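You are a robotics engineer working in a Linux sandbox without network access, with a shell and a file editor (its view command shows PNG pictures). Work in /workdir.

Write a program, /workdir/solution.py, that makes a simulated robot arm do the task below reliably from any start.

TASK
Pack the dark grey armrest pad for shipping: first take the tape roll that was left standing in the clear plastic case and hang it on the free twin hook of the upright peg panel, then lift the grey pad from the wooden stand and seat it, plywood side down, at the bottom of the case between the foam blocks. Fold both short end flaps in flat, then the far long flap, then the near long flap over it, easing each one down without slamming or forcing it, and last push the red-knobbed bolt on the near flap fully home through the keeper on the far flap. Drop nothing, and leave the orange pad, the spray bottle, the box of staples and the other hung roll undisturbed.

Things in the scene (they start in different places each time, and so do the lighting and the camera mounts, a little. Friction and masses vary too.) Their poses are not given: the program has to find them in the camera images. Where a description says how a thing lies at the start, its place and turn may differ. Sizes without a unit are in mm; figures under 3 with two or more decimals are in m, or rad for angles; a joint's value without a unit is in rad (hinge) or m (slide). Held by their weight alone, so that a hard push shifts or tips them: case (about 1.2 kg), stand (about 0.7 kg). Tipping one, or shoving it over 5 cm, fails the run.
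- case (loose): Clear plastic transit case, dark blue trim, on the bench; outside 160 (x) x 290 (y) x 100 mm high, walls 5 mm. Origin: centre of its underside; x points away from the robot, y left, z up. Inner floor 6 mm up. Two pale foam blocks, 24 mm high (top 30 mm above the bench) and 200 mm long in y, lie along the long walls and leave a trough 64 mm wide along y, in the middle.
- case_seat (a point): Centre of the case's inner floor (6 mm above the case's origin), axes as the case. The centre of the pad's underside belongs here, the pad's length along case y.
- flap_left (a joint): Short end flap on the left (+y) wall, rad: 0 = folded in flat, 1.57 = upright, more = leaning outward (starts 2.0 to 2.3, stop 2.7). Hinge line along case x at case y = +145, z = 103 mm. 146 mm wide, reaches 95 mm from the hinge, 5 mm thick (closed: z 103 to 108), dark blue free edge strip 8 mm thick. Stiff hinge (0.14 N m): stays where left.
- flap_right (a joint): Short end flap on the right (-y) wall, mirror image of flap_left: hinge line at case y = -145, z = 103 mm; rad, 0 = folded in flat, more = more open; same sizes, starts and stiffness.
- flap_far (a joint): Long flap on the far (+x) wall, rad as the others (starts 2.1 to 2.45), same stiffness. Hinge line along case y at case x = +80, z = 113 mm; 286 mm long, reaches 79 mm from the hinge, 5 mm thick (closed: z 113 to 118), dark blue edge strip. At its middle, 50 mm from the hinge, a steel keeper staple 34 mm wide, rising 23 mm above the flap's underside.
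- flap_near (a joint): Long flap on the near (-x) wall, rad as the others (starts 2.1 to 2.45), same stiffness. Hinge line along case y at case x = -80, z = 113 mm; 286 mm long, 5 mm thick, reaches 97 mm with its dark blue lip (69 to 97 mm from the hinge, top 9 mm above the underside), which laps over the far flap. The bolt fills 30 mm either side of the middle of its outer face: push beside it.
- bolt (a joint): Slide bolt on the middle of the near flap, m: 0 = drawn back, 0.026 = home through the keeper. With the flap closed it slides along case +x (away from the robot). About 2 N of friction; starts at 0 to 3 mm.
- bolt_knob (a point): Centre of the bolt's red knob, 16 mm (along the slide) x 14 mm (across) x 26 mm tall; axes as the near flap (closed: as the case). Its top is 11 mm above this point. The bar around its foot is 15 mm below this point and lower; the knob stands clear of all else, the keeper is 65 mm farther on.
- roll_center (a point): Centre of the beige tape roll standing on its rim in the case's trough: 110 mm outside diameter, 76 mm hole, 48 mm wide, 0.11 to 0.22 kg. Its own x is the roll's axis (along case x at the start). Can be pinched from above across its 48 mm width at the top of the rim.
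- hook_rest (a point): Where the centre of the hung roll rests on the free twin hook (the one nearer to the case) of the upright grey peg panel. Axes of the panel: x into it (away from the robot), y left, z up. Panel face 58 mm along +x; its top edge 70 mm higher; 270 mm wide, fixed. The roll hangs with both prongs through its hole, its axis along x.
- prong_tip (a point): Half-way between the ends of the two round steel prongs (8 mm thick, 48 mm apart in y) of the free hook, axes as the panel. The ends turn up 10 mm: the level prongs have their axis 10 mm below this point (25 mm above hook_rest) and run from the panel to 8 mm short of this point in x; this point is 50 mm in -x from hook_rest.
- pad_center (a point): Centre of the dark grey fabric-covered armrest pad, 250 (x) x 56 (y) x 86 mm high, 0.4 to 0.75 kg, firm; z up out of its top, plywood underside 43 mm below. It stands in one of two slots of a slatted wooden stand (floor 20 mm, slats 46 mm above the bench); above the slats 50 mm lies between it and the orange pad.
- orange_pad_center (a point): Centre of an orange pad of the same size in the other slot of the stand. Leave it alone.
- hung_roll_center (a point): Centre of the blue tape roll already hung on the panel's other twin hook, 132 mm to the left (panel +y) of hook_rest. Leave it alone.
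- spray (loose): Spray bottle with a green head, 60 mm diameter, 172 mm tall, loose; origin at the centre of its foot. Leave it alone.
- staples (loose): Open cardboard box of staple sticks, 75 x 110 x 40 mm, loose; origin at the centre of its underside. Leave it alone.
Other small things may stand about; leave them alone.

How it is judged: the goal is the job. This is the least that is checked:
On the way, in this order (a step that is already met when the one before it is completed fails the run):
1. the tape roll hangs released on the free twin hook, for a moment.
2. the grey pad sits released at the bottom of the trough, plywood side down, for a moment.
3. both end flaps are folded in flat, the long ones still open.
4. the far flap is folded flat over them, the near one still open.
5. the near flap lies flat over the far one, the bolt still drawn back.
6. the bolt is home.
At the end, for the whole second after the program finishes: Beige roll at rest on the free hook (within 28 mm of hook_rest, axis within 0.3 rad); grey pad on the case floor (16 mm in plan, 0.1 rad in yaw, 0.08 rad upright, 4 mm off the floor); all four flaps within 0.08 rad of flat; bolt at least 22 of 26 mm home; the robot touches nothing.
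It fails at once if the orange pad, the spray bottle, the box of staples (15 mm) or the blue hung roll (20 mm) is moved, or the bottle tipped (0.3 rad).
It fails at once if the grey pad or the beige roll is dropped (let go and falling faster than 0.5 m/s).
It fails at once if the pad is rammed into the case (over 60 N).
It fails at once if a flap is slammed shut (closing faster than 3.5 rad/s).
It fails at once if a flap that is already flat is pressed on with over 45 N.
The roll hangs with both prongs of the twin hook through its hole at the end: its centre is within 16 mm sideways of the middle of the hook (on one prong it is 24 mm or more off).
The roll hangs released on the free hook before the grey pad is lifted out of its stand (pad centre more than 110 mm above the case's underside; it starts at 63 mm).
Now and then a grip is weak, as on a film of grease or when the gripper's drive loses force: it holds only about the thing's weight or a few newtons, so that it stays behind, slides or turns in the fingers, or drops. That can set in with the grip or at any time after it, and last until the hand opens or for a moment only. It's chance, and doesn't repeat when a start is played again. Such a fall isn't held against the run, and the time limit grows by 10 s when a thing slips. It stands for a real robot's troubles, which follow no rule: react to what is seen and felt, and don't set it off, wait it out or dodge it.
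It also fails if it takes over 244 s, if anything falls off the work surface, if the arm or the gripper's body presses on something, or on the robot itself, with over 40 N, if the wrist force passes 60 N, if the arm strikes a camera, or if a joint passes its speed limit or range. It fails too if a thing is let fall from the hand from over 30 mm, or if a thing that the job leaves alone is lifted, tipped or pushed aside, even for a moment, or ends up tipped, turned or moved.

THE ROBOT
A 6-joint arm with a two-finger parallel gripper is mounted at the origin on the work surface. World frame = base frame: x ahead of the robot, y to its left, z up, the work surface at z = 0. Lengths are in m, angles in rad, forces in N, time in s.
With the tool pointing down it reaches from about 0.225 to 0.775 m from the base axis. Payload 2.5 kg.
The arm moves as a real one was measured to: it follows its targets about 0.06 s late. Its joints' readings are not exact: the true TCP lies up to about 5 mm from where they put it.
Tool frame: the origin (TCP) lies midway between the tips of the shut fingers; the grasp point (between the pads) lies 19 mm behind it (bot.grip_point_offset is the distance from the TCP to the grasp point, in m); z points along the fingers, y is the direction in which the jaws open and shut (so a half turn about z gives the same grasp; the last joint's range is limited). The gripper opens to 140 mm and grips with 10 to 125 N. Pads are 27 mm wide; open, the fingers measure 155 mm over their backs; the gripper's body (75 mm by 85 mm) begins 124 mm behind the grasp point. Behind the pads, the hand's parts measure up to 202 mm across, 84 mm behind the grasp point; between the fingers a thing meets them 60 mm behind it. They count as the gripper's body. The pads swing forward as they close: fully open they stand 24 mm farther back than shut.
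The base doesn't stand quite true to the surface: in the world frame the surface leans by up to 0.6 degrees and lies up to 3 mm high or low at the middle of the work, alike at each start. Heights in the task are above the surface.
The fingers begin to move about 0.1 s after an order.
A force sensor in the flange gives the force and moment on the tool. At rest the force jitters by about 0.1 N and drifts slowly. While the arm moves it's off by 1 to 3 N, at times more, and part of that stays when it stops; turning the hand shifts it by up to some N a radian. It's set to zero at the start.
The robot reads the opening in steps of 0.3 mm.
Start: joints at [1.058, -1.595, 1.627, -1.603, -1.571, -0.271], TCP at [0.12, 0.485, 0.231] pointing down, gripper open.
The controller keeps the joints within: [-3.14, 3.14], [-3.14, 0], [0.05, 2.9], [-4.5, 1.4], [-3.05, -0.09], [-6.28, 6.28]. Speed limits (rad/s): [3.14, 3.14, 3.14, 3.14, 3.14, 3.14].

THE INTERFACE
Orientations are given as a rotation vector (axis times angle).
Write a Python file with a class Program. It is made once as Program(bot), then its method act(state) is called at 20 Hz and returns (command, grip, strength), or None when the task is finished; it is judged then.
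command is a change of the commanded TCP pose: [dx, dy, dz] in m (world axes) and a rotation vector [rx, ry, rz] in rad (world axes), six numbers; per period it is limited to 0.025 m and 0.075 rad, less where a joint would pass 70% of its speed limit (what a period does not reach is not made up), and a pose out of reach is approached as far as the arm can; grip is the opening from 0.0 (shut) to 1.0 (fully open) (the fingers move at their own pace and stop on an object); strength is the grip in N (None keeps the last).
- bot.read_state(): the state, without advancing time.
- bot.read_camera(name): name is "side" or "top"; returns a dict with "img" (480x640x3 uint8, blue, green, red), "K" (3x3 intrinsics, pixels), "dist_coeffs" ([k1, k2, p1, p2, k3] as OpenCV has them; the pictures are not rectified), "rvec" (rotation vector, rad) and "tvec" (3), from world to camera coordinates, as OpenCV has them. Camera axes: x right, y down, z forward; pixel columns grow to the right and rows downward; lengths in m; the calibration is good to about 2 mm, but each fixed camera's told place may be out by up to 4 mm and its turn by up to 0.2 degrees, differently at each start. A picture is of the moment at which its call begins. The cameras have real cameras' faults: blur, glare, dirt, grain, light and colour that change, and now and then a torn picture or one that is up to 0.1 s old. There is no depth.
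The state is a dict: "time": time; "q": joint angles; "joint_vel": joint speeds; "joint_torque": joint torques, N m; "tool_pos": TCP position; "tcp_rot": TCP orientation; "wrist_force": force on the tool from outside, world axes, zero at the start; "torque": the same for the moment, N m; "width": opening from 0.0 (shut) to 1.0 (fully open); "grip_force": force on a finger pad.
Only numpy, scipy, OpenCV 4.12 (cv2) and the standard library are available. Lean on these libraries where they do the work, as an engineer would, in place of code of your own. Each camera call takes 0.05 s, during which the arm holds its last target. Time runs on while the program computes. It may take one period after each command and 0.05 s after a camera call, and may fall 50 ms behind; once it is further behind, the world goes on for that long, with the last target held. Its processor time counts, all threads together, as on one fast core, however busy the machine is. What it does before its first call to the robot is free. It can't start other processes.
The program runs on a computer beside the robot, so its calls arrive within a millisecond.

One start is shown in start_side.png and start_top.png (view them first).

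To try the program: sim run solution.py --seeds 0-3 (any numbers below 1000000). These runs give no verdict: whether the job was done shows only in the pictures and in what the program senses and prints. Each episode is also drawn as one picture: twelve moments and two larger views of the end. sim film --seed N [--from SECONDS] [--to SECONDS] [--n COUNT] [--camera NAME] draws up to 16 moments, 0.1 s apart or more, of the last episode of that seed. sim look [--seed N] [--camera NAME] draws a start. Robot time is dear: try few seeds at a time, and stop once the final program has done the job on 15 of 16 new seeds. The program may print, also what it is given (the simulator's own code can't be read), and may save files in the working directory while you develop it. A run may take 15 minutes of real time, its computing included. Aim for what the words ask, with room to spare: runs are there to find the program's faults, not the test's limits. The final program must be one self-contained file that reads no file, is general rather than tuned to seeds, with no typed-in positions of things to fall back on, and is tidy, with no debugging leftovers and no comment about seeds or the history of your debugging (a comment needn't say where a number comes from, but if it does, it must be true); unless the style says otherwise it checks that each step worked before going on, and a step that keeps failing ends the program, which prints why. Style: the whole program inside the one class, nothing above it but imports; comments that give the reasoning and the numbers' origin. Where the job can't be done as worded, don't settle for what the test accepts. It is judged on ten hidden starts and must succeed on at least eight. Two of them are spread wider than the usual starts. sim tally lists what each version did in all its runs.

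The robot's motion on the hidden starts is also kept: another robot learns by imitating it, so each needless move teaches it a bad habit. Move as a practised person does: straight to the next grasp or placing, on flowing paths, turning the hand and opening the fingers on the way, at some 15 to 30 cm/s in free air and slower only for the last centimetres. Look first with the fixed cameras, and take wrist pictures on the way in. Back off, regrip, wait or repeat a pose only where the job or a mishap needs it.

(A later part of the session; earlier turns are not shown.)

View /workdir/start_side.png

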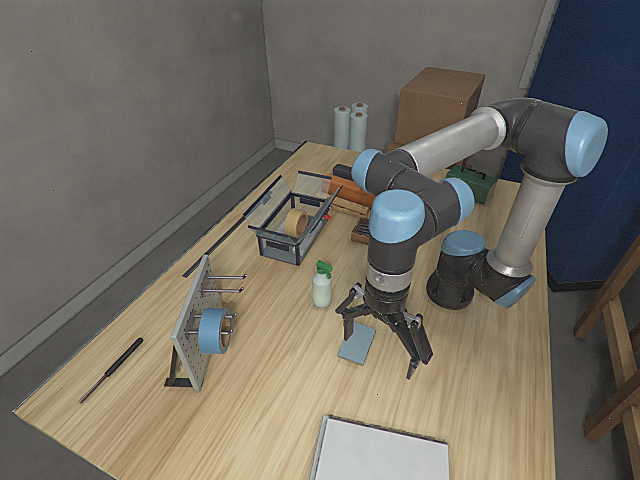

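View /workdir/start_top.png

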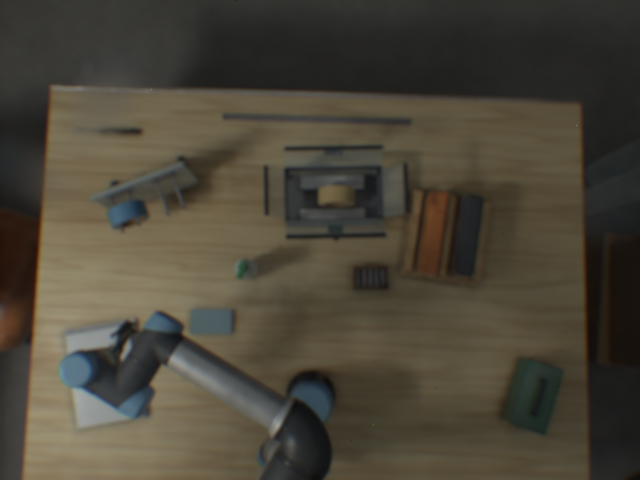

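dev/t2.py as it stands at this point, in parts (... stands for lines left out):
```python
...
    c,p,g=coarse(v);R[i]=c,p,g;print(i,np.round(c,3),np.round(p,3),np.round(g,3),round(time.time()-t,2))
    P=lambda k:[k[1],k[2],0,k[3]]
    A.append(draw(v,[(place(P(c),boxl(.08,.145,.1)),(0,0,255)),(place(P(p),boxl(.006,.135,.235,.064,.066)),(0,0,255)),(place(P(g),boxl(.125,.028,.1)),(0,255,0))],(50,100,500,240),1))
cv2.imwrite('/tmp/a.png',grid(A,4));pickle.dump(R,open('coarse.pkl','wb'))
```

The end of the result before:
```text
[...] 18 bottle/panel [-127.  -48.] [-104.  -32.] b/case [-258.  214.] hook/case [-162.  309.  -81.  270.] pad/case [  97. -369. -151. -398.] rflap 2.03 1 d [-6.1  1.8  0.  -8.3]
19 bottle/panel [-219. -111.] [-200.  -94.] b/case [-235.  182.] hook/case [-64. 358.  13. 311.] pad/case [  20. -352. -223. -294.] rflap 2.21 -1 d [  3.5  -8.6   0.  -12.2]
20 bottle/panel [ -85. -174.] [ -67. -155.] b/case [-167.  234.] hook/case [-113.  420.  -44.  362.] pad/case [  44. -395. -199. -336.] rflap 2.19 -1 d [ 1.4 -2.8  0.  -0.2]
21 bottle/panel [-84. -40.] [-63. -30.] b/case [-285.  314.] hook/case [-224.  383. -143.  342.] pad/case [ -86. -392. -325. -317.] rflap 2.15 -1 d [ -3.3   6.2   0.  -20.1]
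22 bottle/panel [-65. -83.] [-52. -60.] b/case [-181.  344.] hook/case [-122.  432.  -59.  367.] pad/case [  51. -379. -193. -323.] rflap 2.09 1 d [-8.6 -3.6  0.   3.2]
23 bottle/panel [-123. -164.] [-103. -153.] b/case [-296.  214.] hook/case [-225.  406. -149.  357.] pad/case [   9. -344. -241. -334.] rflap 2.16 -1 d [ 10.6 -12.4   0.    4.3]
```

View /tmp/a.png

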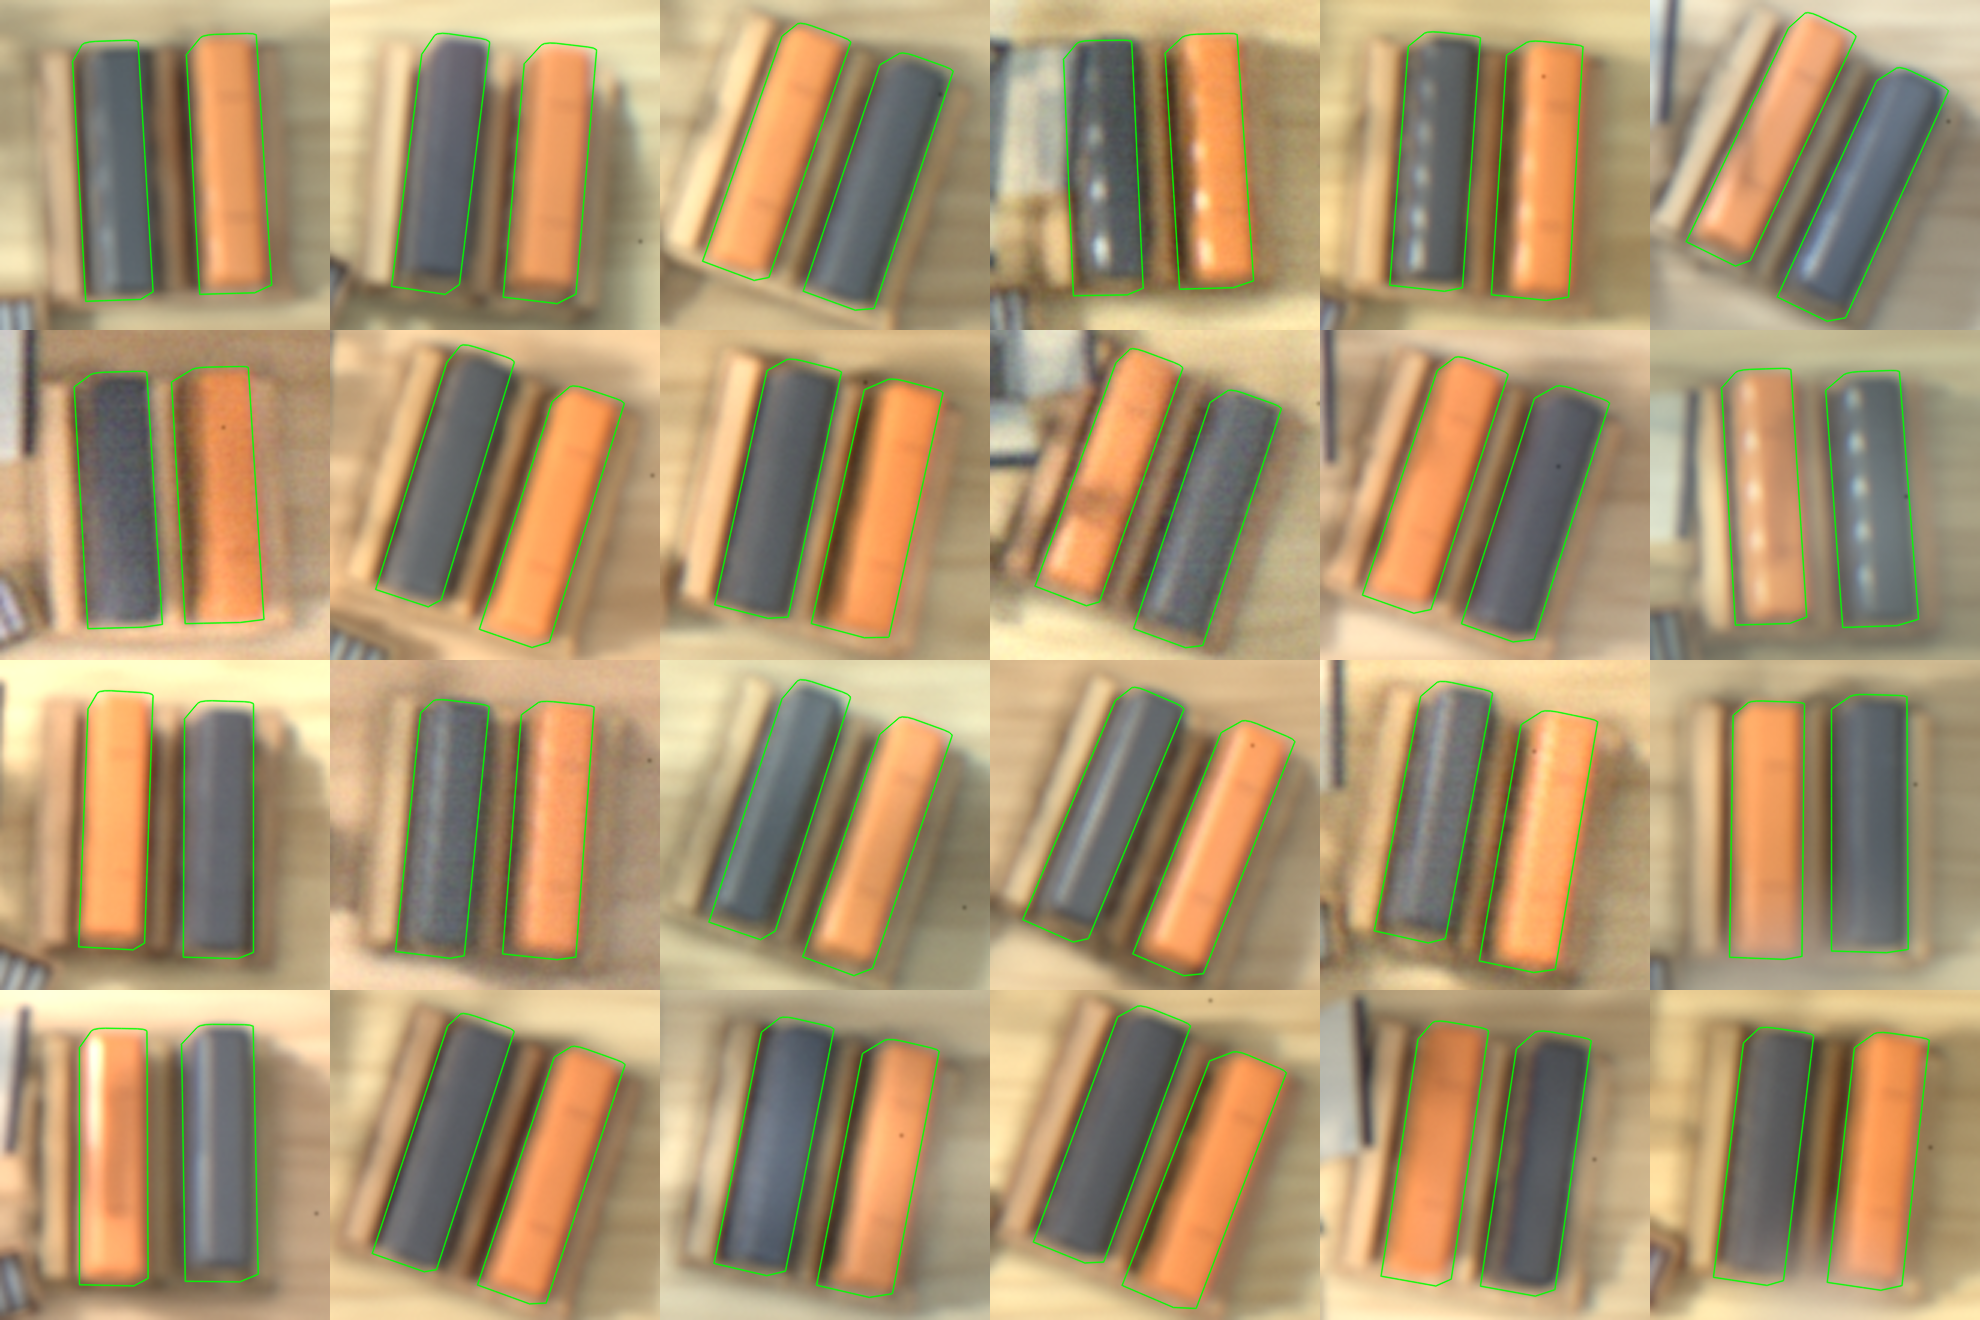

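```bash
cd /workdir; cat > solution.py <<'E'
import cv2
import numpy as np
from scipy.spatial import ConvexHull
from scipy.spatial.transform import Rotation


class Program:
    PERIOD = 0.05
    STROKE = 0.140
    FAST = 0.28
    ACCEL = 0.9
    HOOK_HEIGHT = 0.170
    BENCH = (0.0, 0.0, 0.0)
    ROLL_DROP = 0.020
    PAD_DROP = -0.004
    # name: outward direction, hinge offset, hinge height, half length, reach, edge thickness, strip
    FLAPS = {
        "left": ((0, 1), 0.145, 0.103, 0.073, 0.095, 0.008, (0.090, 0.004)),
        "right": ((0, -1), 0.145, 0.103, 0.073, 0.095, 0.008, (0.090, 0.004)),
        "far": ((1, 0), 0.080, 0.113, 0.143, 0.079, 0.005, (0.074, 0.004)),
        "near": ((-1, 0), 0.080, 0.113, 0.143, 0.097, 0.009, (0.083, 0.007)),
    }

    class Failure(Exception):
        pass

    class View:
        def __init__(self, shots):
            cam = shots[0]
            img = sum(s["img"].astype(np.float32) for s in shots) / len(shots)
            if np.any(cam["dist_coeffs"]):
                img = cv2.undistort(img, cam["K"], cam["dist_coeffs"])
            self.raw = img
            rot = cv2.Rodrigues(cam["rvec"])[0]
            self.matrix = cam["K"] @ np.c_[rot, cam["tvec"]]
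            self.eye = -rot.T @ cam["tvec"]
            self.overhead = rot[2, 2] < -0.9
            x, y = np.mgrid[0.25:0.75:20j, -0.5:0.5:40j].reshape(2, -1)
            wood = np.median(self.at(img, np.c_[x, y, 0 * x]), axis=0)
            img = cv2.GaussianBlur(cv2.transform(img, np.diag(1 / wood)), (0, 0), 0.7)
            self.light = cv2.transform(img, np.array([[0, 0.5, 0.5]]))
            self.colour = cv2.transform(img, np.array([[0.33, 0.33, 0.33], [1.3, 0, -1.3], [-0.7, 1.4, -0.7]]))
            b, g, r = cv2.split(cv2.log(img + 0.05))
            self.blue, self.red = b - r, r - g

        def project(self, pts):
            h = pts @ self.matrix[:, :3].T + self.matrix[:, 3]
            return h[..., :2] / h[..., 2:]

        @staticmethod
        def sample(img, uv):
            n = uv.size // 2
            rows = np.zeros((n // 1024 + 1, 1024, 2), np.float32)
            rows.reshape(-1, 2)[:n] = uv.reshape(-1, 2)
            out = cv2.remap(img, rows, None, cv2.INTER_LINEAR, borderMode=cv2.BORDER_REPLICATE)
            return out.reshape(rows.size // 2, -1)[:n].reshape(uv.shape[:-1] + img.shape[2:])

        def at(self, img, pts):
            return self.sample(img, self.project(pts))

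        def across(self, img, edges, offsets):
            uv = self.project(edges).astype(np.float32)
            start, along = uv[..., ::2, :], uv[..., 1::2, :] - uv[..., ::2, :]
            length = np.hypot(along[..., 0], along[..., 1]) + 1e-6
            normal = along[..., ::-1] * np.float32([1, -1]) / length[..., None]
            pts = np.stack([start + t * along for t in (0.125, 0.375, 0.625, 0.875)])
            return [self.sample(img, pts + k * normal).mean(axis=0) for k in offsets], length

        def step(self, edges):
            (a, b), length = self.across(self.colour, edges, (-1.0, 1.0))
            return (length * np.sqrt(np.linalg.norm(a - b, axis=-1) + 0.02)).sum(-1)

        def dark(self, edges):
            (a, mid, b), length = self.across(self.light, edges, (-3.0, 0.0, 3.0))
            a, b = np.maximum(a - mid, 1e-4), np.maximum(b - mid, 1e-4)
            return (length * np.sqrt(2 * a * b / (a + b) + 0.02)).sum(-1)

        def ridge(self, edges):
            (a, mid, b), length = self.across(self.colour, edges, (-2.5, 0.0, 2.5))
            both = np.maximum(((a - mid) * (b - mid)).sum(-1), 0)
            return (length * np.sqrt(np.sqrt(both) + 0.02)).sum(-1)

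        def bluer(self, edges):
            (out, inside), length = self.across(self.colour, edges, (1.0, -1.0))
            gain = (inside - out)[..., 1]
            return (length * np.tanh(gain / 0.3)).sum(-1)

    def __init__(self, bot):
        cv2.setNumThreads(1)
        self.bot = bot
        self.rng = np.random.default_rng(0)
        self.down = Rotation.from_matrix([[0, 1, 0], [1, 0, 0], [0, 0, -1]])
        turn = np.arange(24) * np.pi / 12
        self.roll_shape = np.array([(x, 0.055 * np.cos(a), 0.055 * np.sin(a)) for x in (-0.024, 0.024) for a in turn])
        r = 0.012
        top = [(i * (0.125 - 0.5 * r * (1 - np.cos(a))), j * (0.028 - r * (1 - np.cos(a))), 0.043 - r + r * np.sin(a))
               for i in (-1, 1) for j in (-1, 1) for a in np.linspace(0, np.pi / 2, 4)]
        self.pad_shape = np.array(top + [(i * 0.125, j * 0.028, -0.043) for i in (-1, 1) for j in (-1, 1)])
        self.cell = 0.008
        x, y = np.mgrid[0.15:0.95:self.cell, -0.8:0.8:self.cell]
        self.plan = np.dstack([x, y, 0 * x])
        self.reach = (np.hypot(x, y) < 0.80) & (x > 0.3) & (abs(y) < 0.66)
        self.opening, self.strength = self.STROKE, 40.0
        self.job = self.run()

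    def act(self, state):
        self.state = state
        try:
            return next(self.job)
        except StopIteration:
            return None
        except self.Failure as why:
            print("Stopped:", why)
            return None

    def note(self, *a, **k):
        pass

    # ---------------------------------------------------------------- geometry
    @staticmethod
    def place(pose, pts):
        pose, pts = np.asarray(pose, float), np.asarray(pts, float)
        rot = Rotation.from_euler("ZYX", pose[..., 3:6]).as_matrix()
        return pts @ rot.swapaxes(-1, -2) + (pose[:3] if pose.ndim == 1 else pose[:, None, :3])

    @staticmethod
    def local(pose, pts):
        return Rotation.from_euler("ZYX", pose[3:6]).inv().apply(np.asarray(pts) - pose[:3])

    def within(self, pose, x, y, z, pitch=0.0):
        return np.r_[self.place(pose, (x, y, z)), pose[3], pitch, 0.0]

    @staticmethod
    def lines(*spans):
        return np.concatenate([np.repeat(np.linspace(a, b, n + 1), 2, axis=0)[1:-1] for a, b, n in spans])

    def bench(self, p):
        z, dx, dy = self.BENCH
        return z + dx * (p[0] - 0.5) + dy * p[1]

    def outline(self, view, pose, shape):
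        uv = view.project(self.place(pose, shape))
        hull = ConvexHull(uv).vertices
        return self.lines(*[(shape[i], shape[j], 1 + int(np.linalg.norm(uv[i] - uv[j]) / 8))
                            for i, j in zip(hull, np.roll(hull, -1))])

    def flap_point(self, name, angle, u, w, side=0.0):
        (ox, oy), hinge, height = self.FLAPS[name][:3]
        out = hinge - u * np.cos(angle) + w * np.sin(angle)
        z = height + u * np.sin(angle) + w * np.cos(angle)
        return np.stack(np.broadcast_arrays(ox * out + abs(oy) * side, oy * out + abs(ox) * side, z), axis=-1)

    def strip(self, name, angles):
        half, (u, w) = self.FLAPS[name][3], self.FLAPS[name][6]
        return self.flap_point(name, np.asarray(angles)[..., None], u, w, self.lines((-half, half, 6)))

    # ---------------------------------------------------------------- fitting
    @staticmethod
    def sweep(score, start, *ranges):
        steps = np.meshgrid(*[np.arange(-half, half + step / 2, step) for _, half, step in ranges])
        tries = np.tile(start, (steps[0].size, 1))
        for (index, _, _), values in zip(ranges, steps):
            tries[:, index] += values.ravel()
        return tries[np.argmax(score(tries))]

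    def climb(self, score, start, spread, count=60, rounds=8):
        best, spread = np.array(start, float), np.array(spread, float)
        for _ in range(rounds):
            tries = best + spread * self.rng.standard_normal((count, len(best)))
            elite = tries[np.argsort(-score(tries))[:count // 6]]
            spread = 0.7 * np.sqrt(((elite - best) ** 2).mean(axis=0)) + 0.15 * spread
            best = elite.mean(axis=0)
        return best

    def look(self, name, count=1):
        return self.View([self.bot.read_camera(name) for _ in range(count)])

    def plan_view(self, view, img, z):
        return view.at(cv2.blur(img, (3, 3)), self.plan + (0, 0, z))

    def match(self, plan, rects, yaw):
        n = int(max(np.hypot(abs(r[0]) + r[2] / 2, abs(r[1]) + r[3] / 2) for r in rects) / self.cell) + 1
        x, y = np.mgrid[-n:n + 1, -n:n + 1] * self.cell
        u, v = x * np.cos(yaw) + y * np.sin(yaw), y * np.cos(yaw) - x * np.sin(yaw)
        kernel = 0
        for cx, cy, sx, sy, weight in rects:
            cover = np.clip((sx / 2 - abs(u - cx)) / self.cell + 0.5, 0, 1) * np.clip((sy / 2 - abs(v - cy)) / self.cell + 0.5, 0, 1)
            kernel = kernel + weight * cover / cover.sum()
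        return cv2.filter2D(plan, -1, kernel.astype(np.float32), borderType=cv2.BORDER_REPLICATE)

    def peak(self, maps, yaws, allowed):
        maps = np.where(allowed, maps, -np.inf)
        k, i, j = np.unravel_index(maps.argmax(), maps.shape)
        spot = self.plan[i, j]
        return np.array([spot[0], spot[1], self.bench(spot), yaws[k], 0, 0])

    def case_score(self, view, poses):
        if view.overhead:
            trim = self.lines(((0.078, -0.14, 0.103), (0.078, 0.14, 0.103), 6),
                              *[((-0.07, y, 0.097), (0.07, y, 0.097), 3) for y in (-0.143, 0.143)])
            edges = self.lines(((-0.032, -0.1, 0.03), (-0.032, 0.1, 0.03), 4),
                               *[((a, y, 0.03), (b, y, 0.03), 1) for a, b in ((0.032, 0.07), (-0.032, -0.06)) for y in (-0.1, 0.1)],
                               *[((i * 0.08, y, 0.113), (i * 0.125, y, 0.17), 1) for i in (-1, 1) for y in (-0.143, 0.143)])
        else:
            trim = self.lines(((0.078, -0.14, 0.103), (0.078, 0.12, 0.103), 6), ((-0.07, -0.143, 0.097), (0.07, -0.143, 0.097), 3),
                              *[((x, y, 0.005), (x, y, 0.09), 2) for x, y in ((0.077, -0.142), (0.077, 0.142), (-0.077, 0.142))])
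            edges = self.lines(((-0.08, 0.145, 0), (0.08, 0.145, 0), 4), ((-0.08, -0.145, 0), (-0.08, 0.145, 0), 6))
        return view.dark(self.place(poses, trim)) + view.step(self.place(poses, edges))

    def flap_angle(self, view, case, name, low=1.9, high=2.55):
        angles = np.arange(low, high, 0.015)
        return angles[np.argmax(view.dark(self.place(case, self.strip(name, angles))))]

    def find_case(self, top, side):
        plan = np.clip(self.plan_view(top, top.blue, 0.1), -0.05, 0.5)
        rects = [(0, 0, 0.16, 0.29, 1.3), (0, 0, 0.048, 0.09, -0.4)]
        rects += [r for i in (-1, 1) for r in ((0, i * 0.175, 0.146, 0.06, 0.2), (i * 0.11, 0, 0.05, 0.286, 0.2),
                                               (i * 0.11, 0.175, 0.06, 0.06, -0.2), (i * 0.11, -0.175, 0.06, 0.06, -0.2))]
        case = self.peak([self.match(plan, rects, 0)], [0], self.reach)
        comb = self.lines(*[((x, -0.12, 0.14), (x, 0.12, 0.14), 4) for x in np.arange(-0.19, 0.19, 0.004)])
        case = self.sweep(lambda p: (top.dark(self.place(p, comb).reshape(len(p), -1, 8, 3)) ** 4).sum(-1), case, (3, 0.6, 0.015))
        case = self.peak([self.match(plan, rects, case[3])], [case[3]], self.reach)
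        strips = np.concatenate([self.strip(name, np.arange(1.95, 2.5, 0.05)) for name in self.FLAPS])

        def with_best_flaps(poses):
            flaps = top.dark(self.place(poses, strips.reshape(-1, 3)).reshape(len(poses), 4, -1, 12, 3))
            return self.case_score(top, poses) + flaps.max(-1).sum(-1)

        case = self.sweep(with_best_flaps, case, (0, 0.03, 0.003))
        case = self.sweep(with_best_flaps, case, (1, 0.03, 0.003))
        case = self.sweep(lambda p: self.case_score(top, p), case, (0, 0.012, 0.003), (1, 0.012, 0.003))

        def with_flaps(view, q):
            names = list(self.FLAPS)[:4 if view.overhead else 3]
            edges = np.concatenate([self.strip(name, q[:, 6 + k]) for k, name in enumerate(names)], axis=1)
            return self.case_score(view, q) + view.dark(self.place(q, edges))

        spread = [0.002, 0.002, 0, 0.006, 0, 0] + [0.02] * 4
        above = np.r_[case, [self.flap_angle(top, case, name) for name in self.FLAPS]]
        above = self.climb(lambda q: with_flaps(top, q), above, spread)
        beside = self.sweep(lambda q: with_flaps(side, q), above, (0, 0.018, 0.003), (1, 0.021, 0.003))
        beside = self.climb(lambda q: with_flaps(side, q), beside, spread)
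        return above[:6], beside[:6], dict(zip(self.FLAPS, above[6:]))

    def panel_score(self, view, poses):
        h = self.HOOK_HEIGHT
        front, back, right, left, top = 0.058, 0.071, -0.069, 0.201, h + 0.07
        spans = [((x, right, top), (x, left, top), 6) for x in (front, back)] + [((front, right, 0), (front, right, top), 3)]
        if not view.overhead:
            spans += [((x, left, 0), (x, left, top), 4) for x in (front, back)]
        hung = self.outline(view, poses.mean(axis=0), self.roll_shape + (0, 0.132, h))
        prongs = self.lines(*[((-0.042, y, h + 0.025), (0.05, y, h + 0.025), 3) for y in (-0.024, 0.024)])
        return view.step(self.place(poses, np.r_[self.lines(*spans), hung])) + 2 * view.ridge(self.place(poses, prongs))

    def find_panel(self, top, side, case):
        blobs = [self.match(self.plan_view(v, v.blue - v.red, self.HOOK_HEIGHT), [(0, 0, 0.056, 0.08, 1), (0, 0, 0.15, 0.2, -1)], 0.25)
                 for v in (top, side)]
        apart = np.linalg.norm(self.plan[..., :2] - case[:2], axis=-1) > 0.28
        roll = self.peak([np.prod(np.maximum(blobs, 0), axis=0)], [0.25], self.reach & apart | (blobs[1] > 9))

        def hook_of(rolls):
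            return np.c_[self.place(rolls, [(0, -0.132, 0)])[:, 0], rolls[:, 3:]]

        def both(rolls):
            return sum(self.panel_score(v, hook_of(rolls)) for v in (top, side))

        roll = self.sweep(both, roll, (3, 0.6, 0.03), (0, 0.008, 0.008))
        roll = self.sweep(both, roll, (3, 0.045, 0.015), (0, 0.012, 0.004), (1, 0.008, 0.008))
        fits = []
        for view in (top, side):
            pose = self.sweep(lambda p: self.panel_score(view, p), hook_of(roll[None])[0], (0, 0.009, 0.003), (1, 0.016, 0.004))
            pose[2] = self.bench(pose)
            fits.append(self.climb(lambda p: self.panel_score(view, p), pose, [0.002, 0.002, 0, 0.012, 0, 0], 42))
        return fits

    def find_bottle(self, top, case, panel):
        green = -2 * top.red - top.blue
        plan = self.match(self.plan_view(top, green, 0.165), [(0, 0, 0.02, 0.02, 1), (0, 0, 0.09, 0.09, -1)], 0)
        spot = self.peak([plan], [0], np.linalg.norm(self.plan[..., :2] - (case[:2] + panel[:2]) / 2, axis=-1) < 0.4)
        x, y = np.mgrid[-0.045:0.046:0.003, -0.045:0.046:0.003].reshape(2, -1)
        pts = self.place(spot, np.c_[x, y, 0 * x + 0.165])
        level = top.at(green, pts)
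        head = pts[level > (level.max() + np.median(level)) / 2]
        return head + (0, 0, 0.007)

    def find_roll_in_case(self, top, case):
        def score(p):
            return -top.bluer(self.place(case, self.outline(top, self.within(case, *p.mean(axis=0)), self.roll_shape) + p[:, None]))
        p = self.sweep(score, np.array([0, 0, 0.061]), (1, 0.085, 0.002))
        return self.climb(score, p, [0.002, 0.002, 0], 36, 6)

    def find_pad(self, top):
        plan = self.plan_view(top, top.blue, 0.09)
        yaws, maps = np.arange(-0.9, 0.61, 0.125), []
        for yaw in yaws:
            bar = self.match(plan, [(0, 0, 0.25, 0.05, 1), (0, 0, 0.29, 0.11, -1)], yaw)
            shifts = [np.float32([[1, 0, d * np.cos(yaw)], [0, 1, -d * np.sin(yaw)]]) for d in np.array([-0.106, 0.106]) / self.cell]
            maps.append(np.minimum(bar, np.max([-cv2.warpAffine(bar, s, bar.shape[::-1]) for s in shifts], axis=0)))
        pad = self.peak(maps, yaws, self.reach) + (0, 0, 0.063, 0, 0, 0)
        shape = np.maximum(self.pad_shape, (-1, -1, -0.017))

        def score(p):
            return top.bluer(self.place(p, self.outline(top, p.mean(axis=0), shape)))
        pad = self.sweep(score, pad, (0, 0.015, 0.005), (1, 0.012, 0.004), (3, 0.12, 0.03))
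        return self.climb(score, pad, [0.002, 0.002, 0, 0.012, 0, 0], 48)

    def survey(self):
        top, side = self.look("top", 3), self.look("side", 2)
        above, beside, self.angles = self.find_case(top, side)
        self.case = (above + beside) / 2
        self.case[3] = above[3]
        panels = self.find_panel(top, side, self.case)
        self.panel = np.mean(panels, axis=0)
        self.bottle = self.find_bottle(top, self.case, self.panel) + (self.panel - panels[0])[:3]
        self.roll = self.within(self.case, *self.find_roll_in_case(top, above))
        self.pad = self.find_pad(top) + (self.case - above)
        self.fits = dict(case=(above, beside), panel=panels)
        self.views = top, side

    # ---------------------------------------------------------------- motion
    def turn_of(self, pose):
        return Rotation.from_euler("ZYX", pose[3:6]) * self.down

    def measured(self):
        angles = (Rotation.from_rotvec(self.state["tcp_rot"]) * self.down.inv()).as_euler("ZYX")
        return np.r_[self.state["tool_pos"], angles]

    def tick(self, pose=None):
        pose = self.target if pose is None else np.array(pose)
        turn = (self.turn_of(pose) * self.turn_of(self.target).inv()).as_rotvec()
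        command = np.r_[pose[:3] - self.target[:3], turn]
        self.target = pose
        yield command, self.opening / self.STROKE, self.strength

    def hold(self, seconds):
        for _ in range(round(seconds / self.PERIOD)):
            yield from self.tick()

    def force(self):
        return np.array(self.state["wrist_force"])

    def width(self):
        return self.state["width"] * self.STROKE

    def schedule(self, stops):
        poses = np.array([self.target] + [s[0] for s in stops])
        scale = np.array([1, 1, 1, 0.22, 0.22, 0.22])
        legs = np.linalg.norm(np.diff(poses, axis=0) * scale, axis=1) + 1e-9
        path, caps, index, used = [poses[:1]], [[stops[0][1]]], [[0]], 0.0
        for k, (_, speed, blend) in enumerate(stops):
            last = k == len(stops) - 1
            cut = 0 if last else min(blend, legs[k] - used, legs[k + 1] * (1 if k == len(stops) - 2 else 0.5))
            enter = poses[k + 1] + (poses[k] - poses[k + 1]) * cut / legs[k]
            n = int((legs[k] - used - cut) / 0.001) + 1
            parts = [(np.linspace(path[-1][-1], enter, n + 1)[1:], speed)]
            if cut > 0:
                leave = poses[k + 1] + (poses[k + 2] - poses[k + 1]) * cut / legs[k + 1]
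                t = np.linspace(0, 1, int(cut / 0.0005) + 3)[1:, None]
                parts.append(((1 - t) ** 2 * enter + 2 * t * (1 - t) * poses[k + 1] + t ** 2 * leave, max(speed, stops[k + 1][1])))
            for pts, cap in parts:
                path.append(pts), caps.append([cap] * len(pts)), index.append([k] * len(pts))
            used = cut
        path, caps, index = np.concatenate(path), np.concatenate(caps), np.concatenate(index)
        keep = np.r_[True, np.linalg.norm(np.diff(path, axis=0), axis=1) > 1e-6]
        path, caps, index = path[keep], caps[keep], index[keep]
        if len(path) < 3:
            return poses[-1:], [len(stops) - 1]
        steps = np.diff(path, axis=0) * scale
        ds = np.linalg.norm(steps, axis=1)
        bend = np.linalg.norm(np.diff(steps / ds[:, None], axis=0), axis=1) / ((ds[1:] + ds[:-1]) / 2)
        v2 = np.r_[0, np.minimum(caps[1:-1] ** 2, self.ACCEL / (bend + 1e-9)), 0]
        gain = 2 * self.ACCEL * np.r_[0, np.cumsum(ds)]
        v2 = np.minimum(np.minimum.accumulate(v2 - gain) + gain, np.minimum.accumulate((v2 + gain)[::-1])[::-1] - gain)
        v = np.sqrt(np.maximum(v2, 0))
        times = np.r_[0, np.cumsum(2 * ds / (v[1:] + v[:-1]))]
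        ticks = np.linspace(0, times[-1], int(np.ceil(times[-1] / self.PERIOD)) + 1)[1:]
        return np.transpose([np.interp(ticks, times, col) for col in path.T]), index[np.searchsorted(times, ticks).clip(max=len(index) - 1)]

    def move(self, *stops, until=None):
        rest = self.force()
        for pose, leg in zip(*self.schedule(stops)):
            if until and until(leg):
                return True
            if np.linalg.norm(self.force() - rest) > 28:
                raise self.Failure("the hand ran into something")
            yield from self.tick(pose)
        return False

    def feeler(self, direction, limit, from_leg):
        recent = []

        def felt(leg):
            push = -self.force() @ direction
            if leg < from_leg or not recent:
                recent.append(push)
            return leg >= from_leg and push - np.mean(recent[-2:]) > limit
        return felt

    def facing(self, pose, yaw):
        return np.r_[pose[:3], self.target[3] + (yaw - self.target[3] + np.pi / 2) % np.pi - np.pi / 2, pose[4:]]

    @staticmethod
    def raised(pose, z):
        return np.r_[pose[:2], z, pose[3:]]

    def pinch(self, size):
        jaw = self.place(np.r_[0, 0, 0, self.target[3:]], (1, 0, 0))
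        yield from self.hold(0.1)
        rest = self.force()
        for _ in range(40):
            self.opening = max(self.opening - 0.003, 0)
            push = (self.force() - rest) @ jaw
            give = np.clip(0.0005 * (push - np.clip(push, -1, 1)), -0.0015, 0.0015)
            yield from self.tick(self.target + np.r_[give * jaw, 0, 0, 0])
            if self.opening < size - 0.012:
                break
        self.opening = 0
        yield from self.hold(0.2)
        return abs(self.width() - size) < 0.006

    def release(self, opening):
        self.opening = opening
        for _ in range(20):
            yield from self.tick()
            if self.width() > opening - 0.008:
                break

    # ---------------------------------------------------------------- the job
    def run(self):
        self.target = self.measured()
        self.survey()
        self.note("survey")
        yield from self.hang_roll()
        yield from self.pack_pad()
        for name in ("right", "left", "far", "near"):
            yield from self.fold(name)
        yield from self.shoot_bolt()

    def hang_roll(self):
        grip = self.roll + (0, 0, self.ROLL_DROP, 0, 0, 0)
        self.opening = 0.085
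        yield from self.move((self.raised(self.target * 0.7 + grip * 0.3, 0.27), self.FAST, 0.1), (self.raised(grip, 0.25), self.FAST, 0.09),
                             (grip + (0, 0, 0.03, 0, 0, 0), 0.22, 0), (grip, 0.1, 0))
        self.note("at roll", pics=True)
        held = yield from self.pinch(0.048)
        self.note("pinched", held, pics=True)
        h = self.HOOK_HEIGHT + self.ROLL_DROP
        before = self.within(self.panel, -0.09, 0, h + 0.03)
        yield from self.move((self.raised(self.target, 0.30), self.FAST, 0.09), (self.raised(before, 0.30), self.FAST, 0.06), (before, 0.15, 0))
        self.note("before hook", pics=True)
        felt = yield from self.move((self.within(self.panel, -0.003, 0, h + 0.028), 0.09, 0.01), (self.within(self.panel, -0.003, 0, h + 0.012), 0.06, 0),
                                    (self.within(self.panel, -0.003, 0, h - 0.012), 0.02, 0), until=self.feeler(np.array([0, 0, -1]), 2.0, 2))
        self.note("on hook", felt, self.local(self.panel, self.measured()[:3]))
        yield from self.move((self.measured(), 0.05, 0))
        yield from self.release(0.068)
        self.note("released", pics=True)

    def pack_pad(self):
        grip = self.facing(self.pad + (0, 0, self.PAD_DROP, 0, 0, 0), self.pad[3] + np.pi / 2)
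        self.strength = 70

        def widen(leg):
            if leg > 0:
                self.opening = 0.092
        yield from self.move((self.raised(self.target, 0.29), 0.2, 0.04), (self.raised(grip, 0.26), self.FAST, 0.09),
                             (grip + (0, 0, 0.04, 0, 0, 0), 0.22, 0), (grip, 0.1, 0), until=widen)
        self.note("at pad", pics=True)
        held = yield from self.pinch(0.056)
        self.note("pinched", held, self.local(grip, self.target[:3]), pics=True)
        seat = self.facing(self.within(self.case, 0, 0, 0.049 + self.PAD_DROP), self.case[3])
        up = lambda z: seat + (0, 0, z, 0, 0, 0)
        yield from self.move((self.raised(self.target, 0.275), self.FAST, 0.07), (self.raised(seat, 0.275), self.FAST, 0.04), (up(0.13), 0.2, 0))
        self.note("over case", pics=True)
        felt = yield from self.move((up(0.032), 0.15, 0), (up(-0.012), 0.025, 0), until=self.feeler(np.array([0, 0, -1]), 4.0, 1))
        self.note("pad down", felt, self.local(seat, self.measured()[:3]))
        yield from self.hold(0.3)
        self.note("pad down", pics=True)
        if self.target[2] > seat[2] + 0.012:
            raise self.Failure("pad on foam")
        yield from self.move((self.measured(), 0.05, 0))
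        yield from self.release(0.076)

    def fold(self, name):
        (ox, oy), hinge, height, half, reach, thick, _ = self.FLAPS[name]
        out = np.array([ox, oy, 0.0])
        side, finger, lap = (0.0, 0.0135, 0.022) if oy else (0.058, 0.008, 0.020)
        yaw = self.facing(self.case, self.case[3])[3]

        def tool(p):
            p = self.place(self.case, p)
            lean = np.clip((np.hypot(p[0], p[1]) - 0.74) * 2.2, 0, 0.3) * np.cos(yaw - self.case[3])
            return np.r_[p, yaw, -lean, 0]

        def contact(angle):
            if angle > np.pi / 2:
                return self.flap_point(name, angle, reach, thick, side) + out * finger - (0, 0, lap)
            return self.flap_point(name, angle, reach - lap, 0.005 + (thick - 0.005) * np.sin(angle), side) + out * finger

        start = self.angles[name]
        clear = height + reach * np.sin(start) + 0.028
        outside = contact(start) + out * 0.014
        over = np.r_[outside[:2], clear]
        stops = [(self.raised(self.target, max(self.target[2], 0.17)), 0.22, 0.04), (tool(over - out * 0.07), self.FAST, 0.04),
                 (tool(over), self.FAST, 0.022), (tool(outside - (0, 0, 0.008)), 0.15, 0.008)]
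        stops += [(tool(contact(a)), 0.1, 0.01) for a in np.linspace(start, 0.12, 16)]
        stops += [(tool(contact(0) - (0, 0, 0.010)), 0.02, 0)]
        feel = self.feeler(np.array([0, 0, -1]), 4.0, len(stops) - 1)

        def watch(leg):
            if self.target[2] > 0.125:
                self.opening = 0
            return feel(leg)
        felt = yield from self.move(*stops, until=watch)
        self.note("flap", name, felt, self.local(self.case, self.measured()[:3]))
        yield from self.move((self.measured() * (1, 1, 1, 0, 0, 0) + self.target * (0, 0, 0, 1, 1, 1), 0.05, 0))
        self.note("flap", name, pics=True)

    def shoot_bolt(self):
        yaw = self.target[3]
        at = lambda x, y, z: np.r_[self.place(self.case, (x, y, z)), yaw, 0, 0]
        yield from self.move((at(-0.01, 0.058, 0.17), 0.15, 0.02), (at(-0.07, 0.058, 0.17), 0.15, 0.02))
        self.note("bolt", pics=True)
        yield from self.move((at(-0.07, 0, 0.146), 0.15, 0.01))
        felt = yield from self.move((at(-0.06, 0, 0.146), 0.03, 0), (at(-0.012, 0, 0.146), 0.02, 0), until=self.feeler(self.place(np.r_[0, 0, 0, self.case[3:]], (1, 0, 0)), 6.0, 1))
        self.note("bolt", felt, self.local(self.case, self.measured()[:3]))
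        yield from self.move((at(-0.05, 0, 0.15), 0.1, 0.01), (at(-0.06, 0, 0.25), 0.2, 0))
        self.note("end", pics=True)
E
cat > dev/wrap.py <<'E'

import pickle, os, time
Base = Program
class Program(Base):
    PICS = os.path.exists('/workdir/dev/PICS')
    def __init__(s, bot):
        s.log=[]; s.pics=[]; s.notes=[]; s.id=time.strftime('%H%M%S')+'_%03d'%(time.time_ns()//1000%1000)
        class B:
            def __getattr__(b,k): return getattr(bot,k)
            def read_camera(b,n):
                c=bot.read_camera(n); s.pics.append((s.state['time'],getattr(s,'tag','look'),n,c,s.state)); return c
        super().__init__(B())
        np.set_printoptions(precision=4,suppress=True,linewidth=200)
    def note(s,*a,pics=False):
        st=s.state
        print('%.2f'%st['time'],*a,'| w %.1f gf %.0f F'%(s.width()*1000,st['grip_force']),np.round(st['wrist_force'],1)); s.notes.append((st['time'],a))
        if a[0]=='survey': print(s.id,'case',s.case[:4],'panel',s.panel[:4],'pad',s.pad[:4],'roll',s.roll[:4],np.array(list(s.angles.values())))
        if pics and s.PICS:
            s.tag=a[0]; s.bot.read_camera('side'); s.bot.read_camera('top'); s.tag='look'
    def act(s,state):
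        try: r=super().act(state)
        except Exception:
            import traceback; traceback.print_exc(file=__import__('sys').stdout); r=None
        s.log.append((state,s.target.copy(),s.opening))
        if r is None:
            if s.PICS is False: s.tag='final'; s.bot.read_camera('side'); s.bot.read_camera('top')
            keep={k:getattr(s,k,None) for k in('case','panel','pad','roll','angles','fits','bottle')}
            pickle.dump(dict(log=s.log,pics=s.pics,notes=s.notes,**keep),open('/workdir/data/run_%s.pkl'%s.id,'wb'))
        return r
E
cat > dev/t6.py <<'E'
import sys;sys.path.insert(0,'/workdir')
from vis import *
from solution import Program
np.set_printoptions(suppress=True,linewidth=200,precision=3)
class Bot:
    def __init__(s,d): s.d=d;s.n={'top':0,'side':0}
    def read_camera(s,n): s.n[n]+=1; return s.d[n][(s.n[n]-1)%3]
A=[];B=[];D=[]
for i in range(int(sys.argv[1]),int(sys.argv[2])):
    p=Program(Bot(load(i)));t=time.process_time();p.survey();t=time.process_time()-t
    top,side=p.views;f=p.fits
    dc=(f['case'][1]-f['case'][0])[[0,1,3]]*1000;dp=(f['panel'][1]-f['panel'][0])[[0,1,3]]*1000;D.append(np.r_[dc,dp])
    print(i,p.case[[0,1,3]],dc.round(),np.array(list(p.angles.values())).round(2),p.panel[[0,1,3]],dp.round(),p.pad[[0,1,3]],(p.local(p.case,p.roll[:3])[:2]*1000).round(),(p.local(p.panel,p.bottle).max(0)[:2]*1000).round(),len(p.bottle),round(t,2))
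    off=p.case-f['case'][0]
    it=[(p.place(f['case'][0],np.concatenate([p.strip(n,a) for n,a in p.angles.items()])),(0,0,255))]
    for pose,sh in((p.roll-off,p.roll_shape),(p.pad-off,p.pad_shape),(f['panel'][0],p.roll_shape+(0,.132,.17))): it.append((p.place(pose,p.outline(top,pose,sh)),(0,255,0)))
    it.append((p.bottle[:len(p.bottle)//2*2]-(p.panel-f['panel'][0])[:3],(255,0,255)))
    A.append(draw(top,it,(50,100,500,240),1))
print(np.mean(D,0),np.std(D,0))
cv2.imwrite('/tmp/a.png',grid(A,4))
E
cd dev; OMP_NUM_THREADS=1 python3 t6.py 0 24
```

View /tmp/a.png

```text
0 [ 0.597  0.077 -0.117] [-7.  5. -3.] [2.28 2.23 2.23 2.29] [0.505 0.454 0.092] [-6. -3.  1.] [ 0.529 -0.275  0.021] [ 6. 56.] [-110. -196.] 74 0.5
1 [0.562 0.086 0.108] [  2. -11.  -2.] [2.06 2.18 2.05 2.34] [0.443 0.421 0.207] [ -1. -11. -27.] [ 0.583 -0.358 -0.153] [ -1. -13.] [ -53. -148.] 80 0.61
2 [0.612 0.012 0.084] [ 1.  3. -8.] [2.09 2.09 2.41 2.44] [0.514 0.386 0.269] [3. 1. 1.] [ 0.411 -0.47  -0.345] [0. 3.] [-182. -171.] 79 0.91
3 [ 0.568 -0.092 -0.102] [1. 9. 1.] [2.19 2.24 2.23 2.42] [0.403 0.428 0.146] [0. 2. 9.] [ 0.525 -0.341  0.051] [ 2. 32.] [ -53. -189.] 67 1.12
4 [ 0.59  -0.031  0.088] [3. 8. 2.] [2.14 2.11 2.25 2.2 ] [0.478 0.441 0.21 ] [ 3.  3. 16.] [ 0.427 -0.425 -0.094] [-0. 29.] [-144. -173.] 69 1.05
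5 [ 0.569 -0.07  -0.123] [2. 5. 2.] [2.28 2.06 2.25 2.29] [0.557 0.267 0.265] [ 4. -1. 10.] [ 0.423 -0.474 -0.468] [  5. -45.] [-157.   13.] 87 1.0
6 [ 0.55  -0.145 -0.027] [ 3.  4. -8.] [2.1  2.23 2.22 2.22] [0.486 0.391 0.341] [ 6.  1. -5.] [ 0.442 -0.453  0.044] [ 3. 19.] [-180. -114.] 69 0.69
7 [ 0.578  0.015 -0.06 ] [ 3.  6. -9.] [1.99 2.22 2.12 2.2 ] [0.504 0.325 0.181] [ 5. -0. -1.] [ 0.514 -0.322 -0.301] [ 0. 49.] [-111.  -86.] 85 0.78
8 [ 0.599 -0.051 -0.014] [-0. -1. -0.] [2.1  2.04 2.4  2.43] [0.602 0.349 0.121] [ 1. -6.  7.] [ 0.407 -0.475 -0.226] [ 1. -1.] [-219.  -89.] 70 0.7
9 [ 0.572 -0.108  0.018] [-7. 17.  5.] [2.11 2.12 2.2  2.33] [0.495 0.31  0.316] [-5.  6. 13.] [ 0.388 -0.437 -0.386] [  3. -22.] [-148.  -56.] 74 0.7
10 [ 0.542 -0.112  0.026] [-1. 14. -5.] [2.08 2.14 2.13 2.29] [0.525 0.409 0.235] [0. 3. 7.] [ 0.447 -0.538 -0.318] [  0. -28.] [-151. -166.] 73 0.73
11 [ 0.542 -0.103 -0.111] [10.  5. -3.] [2.03 2.24 2.15 2.1 ] [0.531 0.352 0.251] [12. -2.  8.] [ 0.5   -0.511  0.   ] [ 0. 56.] [-217.  -60.] 76 0.71
12 [ 0.582  0.069 -0.08 ] [2. 4. 4.] [2.31 1.98 2.26 2.26] [0.477 0.489 0.266] [ 0.  1. 14.] [ 0.517 -0.344 -0.067] [ -1. -26.] [-163. -201.] 70 0.87
13 [ 0.633  0.024 -0.058] [-6.  2. -0.] [2.08 2.01 2.43 2.34] [0.494 0.389 0.344] [-3. -2.  1.] [ 0.433 -0.342 -0.125] [-1. 58.] [-218. -128.] 86 0.76
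14 [0.617 0.024 0.085] [ 4.  0. -1.] [2.06 2.19 2.33 2.19] [0.47  0.367 0.119] [ 6. -4.  7.] [ 0.601 -0.364 -0.334] [ 2. 12.] [ -89. -149.] 88 0.91
15 [ 0.581 -0.028 -0.113] [-3.  2.  1.] [2.06 1.98 2.18 2.28] [0.575 0.277 0.353] [ 2. -3.  8.] [ 0.436 -0.388 -0.392] [  1. -39.] [-161.   -3.] 80 1.09
16 [ 0.539 -0.126 -0.04 ] [9. 3. 9.] [2.28 2.22 2.3  2.23] [0.541 0.371 0.311] [ 8. -1. 10.] [ 0.45  -0.438 -0.237] [  3. -54.] [-173. -165.] 70 0.72
17 [ 0.584  0.017 -0.032] [10. -7. -1.] [2.09 2.15 2.26 2.32] [0.617 0.326 0.278] [ 13. -10.   9.] [ 0.465 -0.486 -0.015] [ -1. -10.] [-236.  -33.] 73 0.53
18 [ 0.62  -0.032 -0.102] [-1.  7.  2.] [1.98 2.03 2.34 2.15] [0.492 0.29  0.319] [1. 1. 4.] [ 0.56  -0.438 -0.027] [ 5. 12.] [-105.  -34.] 87 0.47
19 [ 0.565  0.019 -0.102] [ 6. -3. -1.] [2.26 2.21 2.23 2.13] [0.538 0.379 0.233] [ 8. -7.  3.] [ 0.423 -0.317 -0.34 ] [-0. 34.] [-201.  -95.] 70 0.43
20 [ 0.565 -0.055  0.005] [6. 5. 1.] [2.05 2.18 2.16 2.28] [0.449 0.362 0.182] [6. 0. 7.] [ 0.485 -0.447 -0.225] [  1. -48.] [ -69. -157.] 73 0.44
21 [ 0.621 -0.103 -0.1  ] [-12.   3.  -0.] [2.06 2.14 2.16 2.11] [0.438 0.297 0.3  ] [-8. -7.  8.] [ 0.373 -0.453 -0.413] [ 1. 62.] [-63. -31.] 70 0.42
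22 [ 0.556 -0.097  0.033] [-2.  2.  0.] [1.98 2.08 2.25 2.35] [0.419 0.328 0.113] [ 1. -3.  7.] [ 0.487 -0.491 -0.19 ] [-1. 57.] [-54. -63.] 68 0.41
23 [ 0.635 -0.033 -0.093] [-3.  9.  3.] [2.16 2.18 2.25 2.34] [0.449 0.387 0.205] [-3.  1. 11.] [ 0.49  -0.388 -0.129] [ 2. 47.] [-105. -154.] 65 0.42
[ 0.747  3.828 -0.487  2.298 -1.761  5.441] [5.442 5.76  4.038 5.325 4.122 8.237]
```

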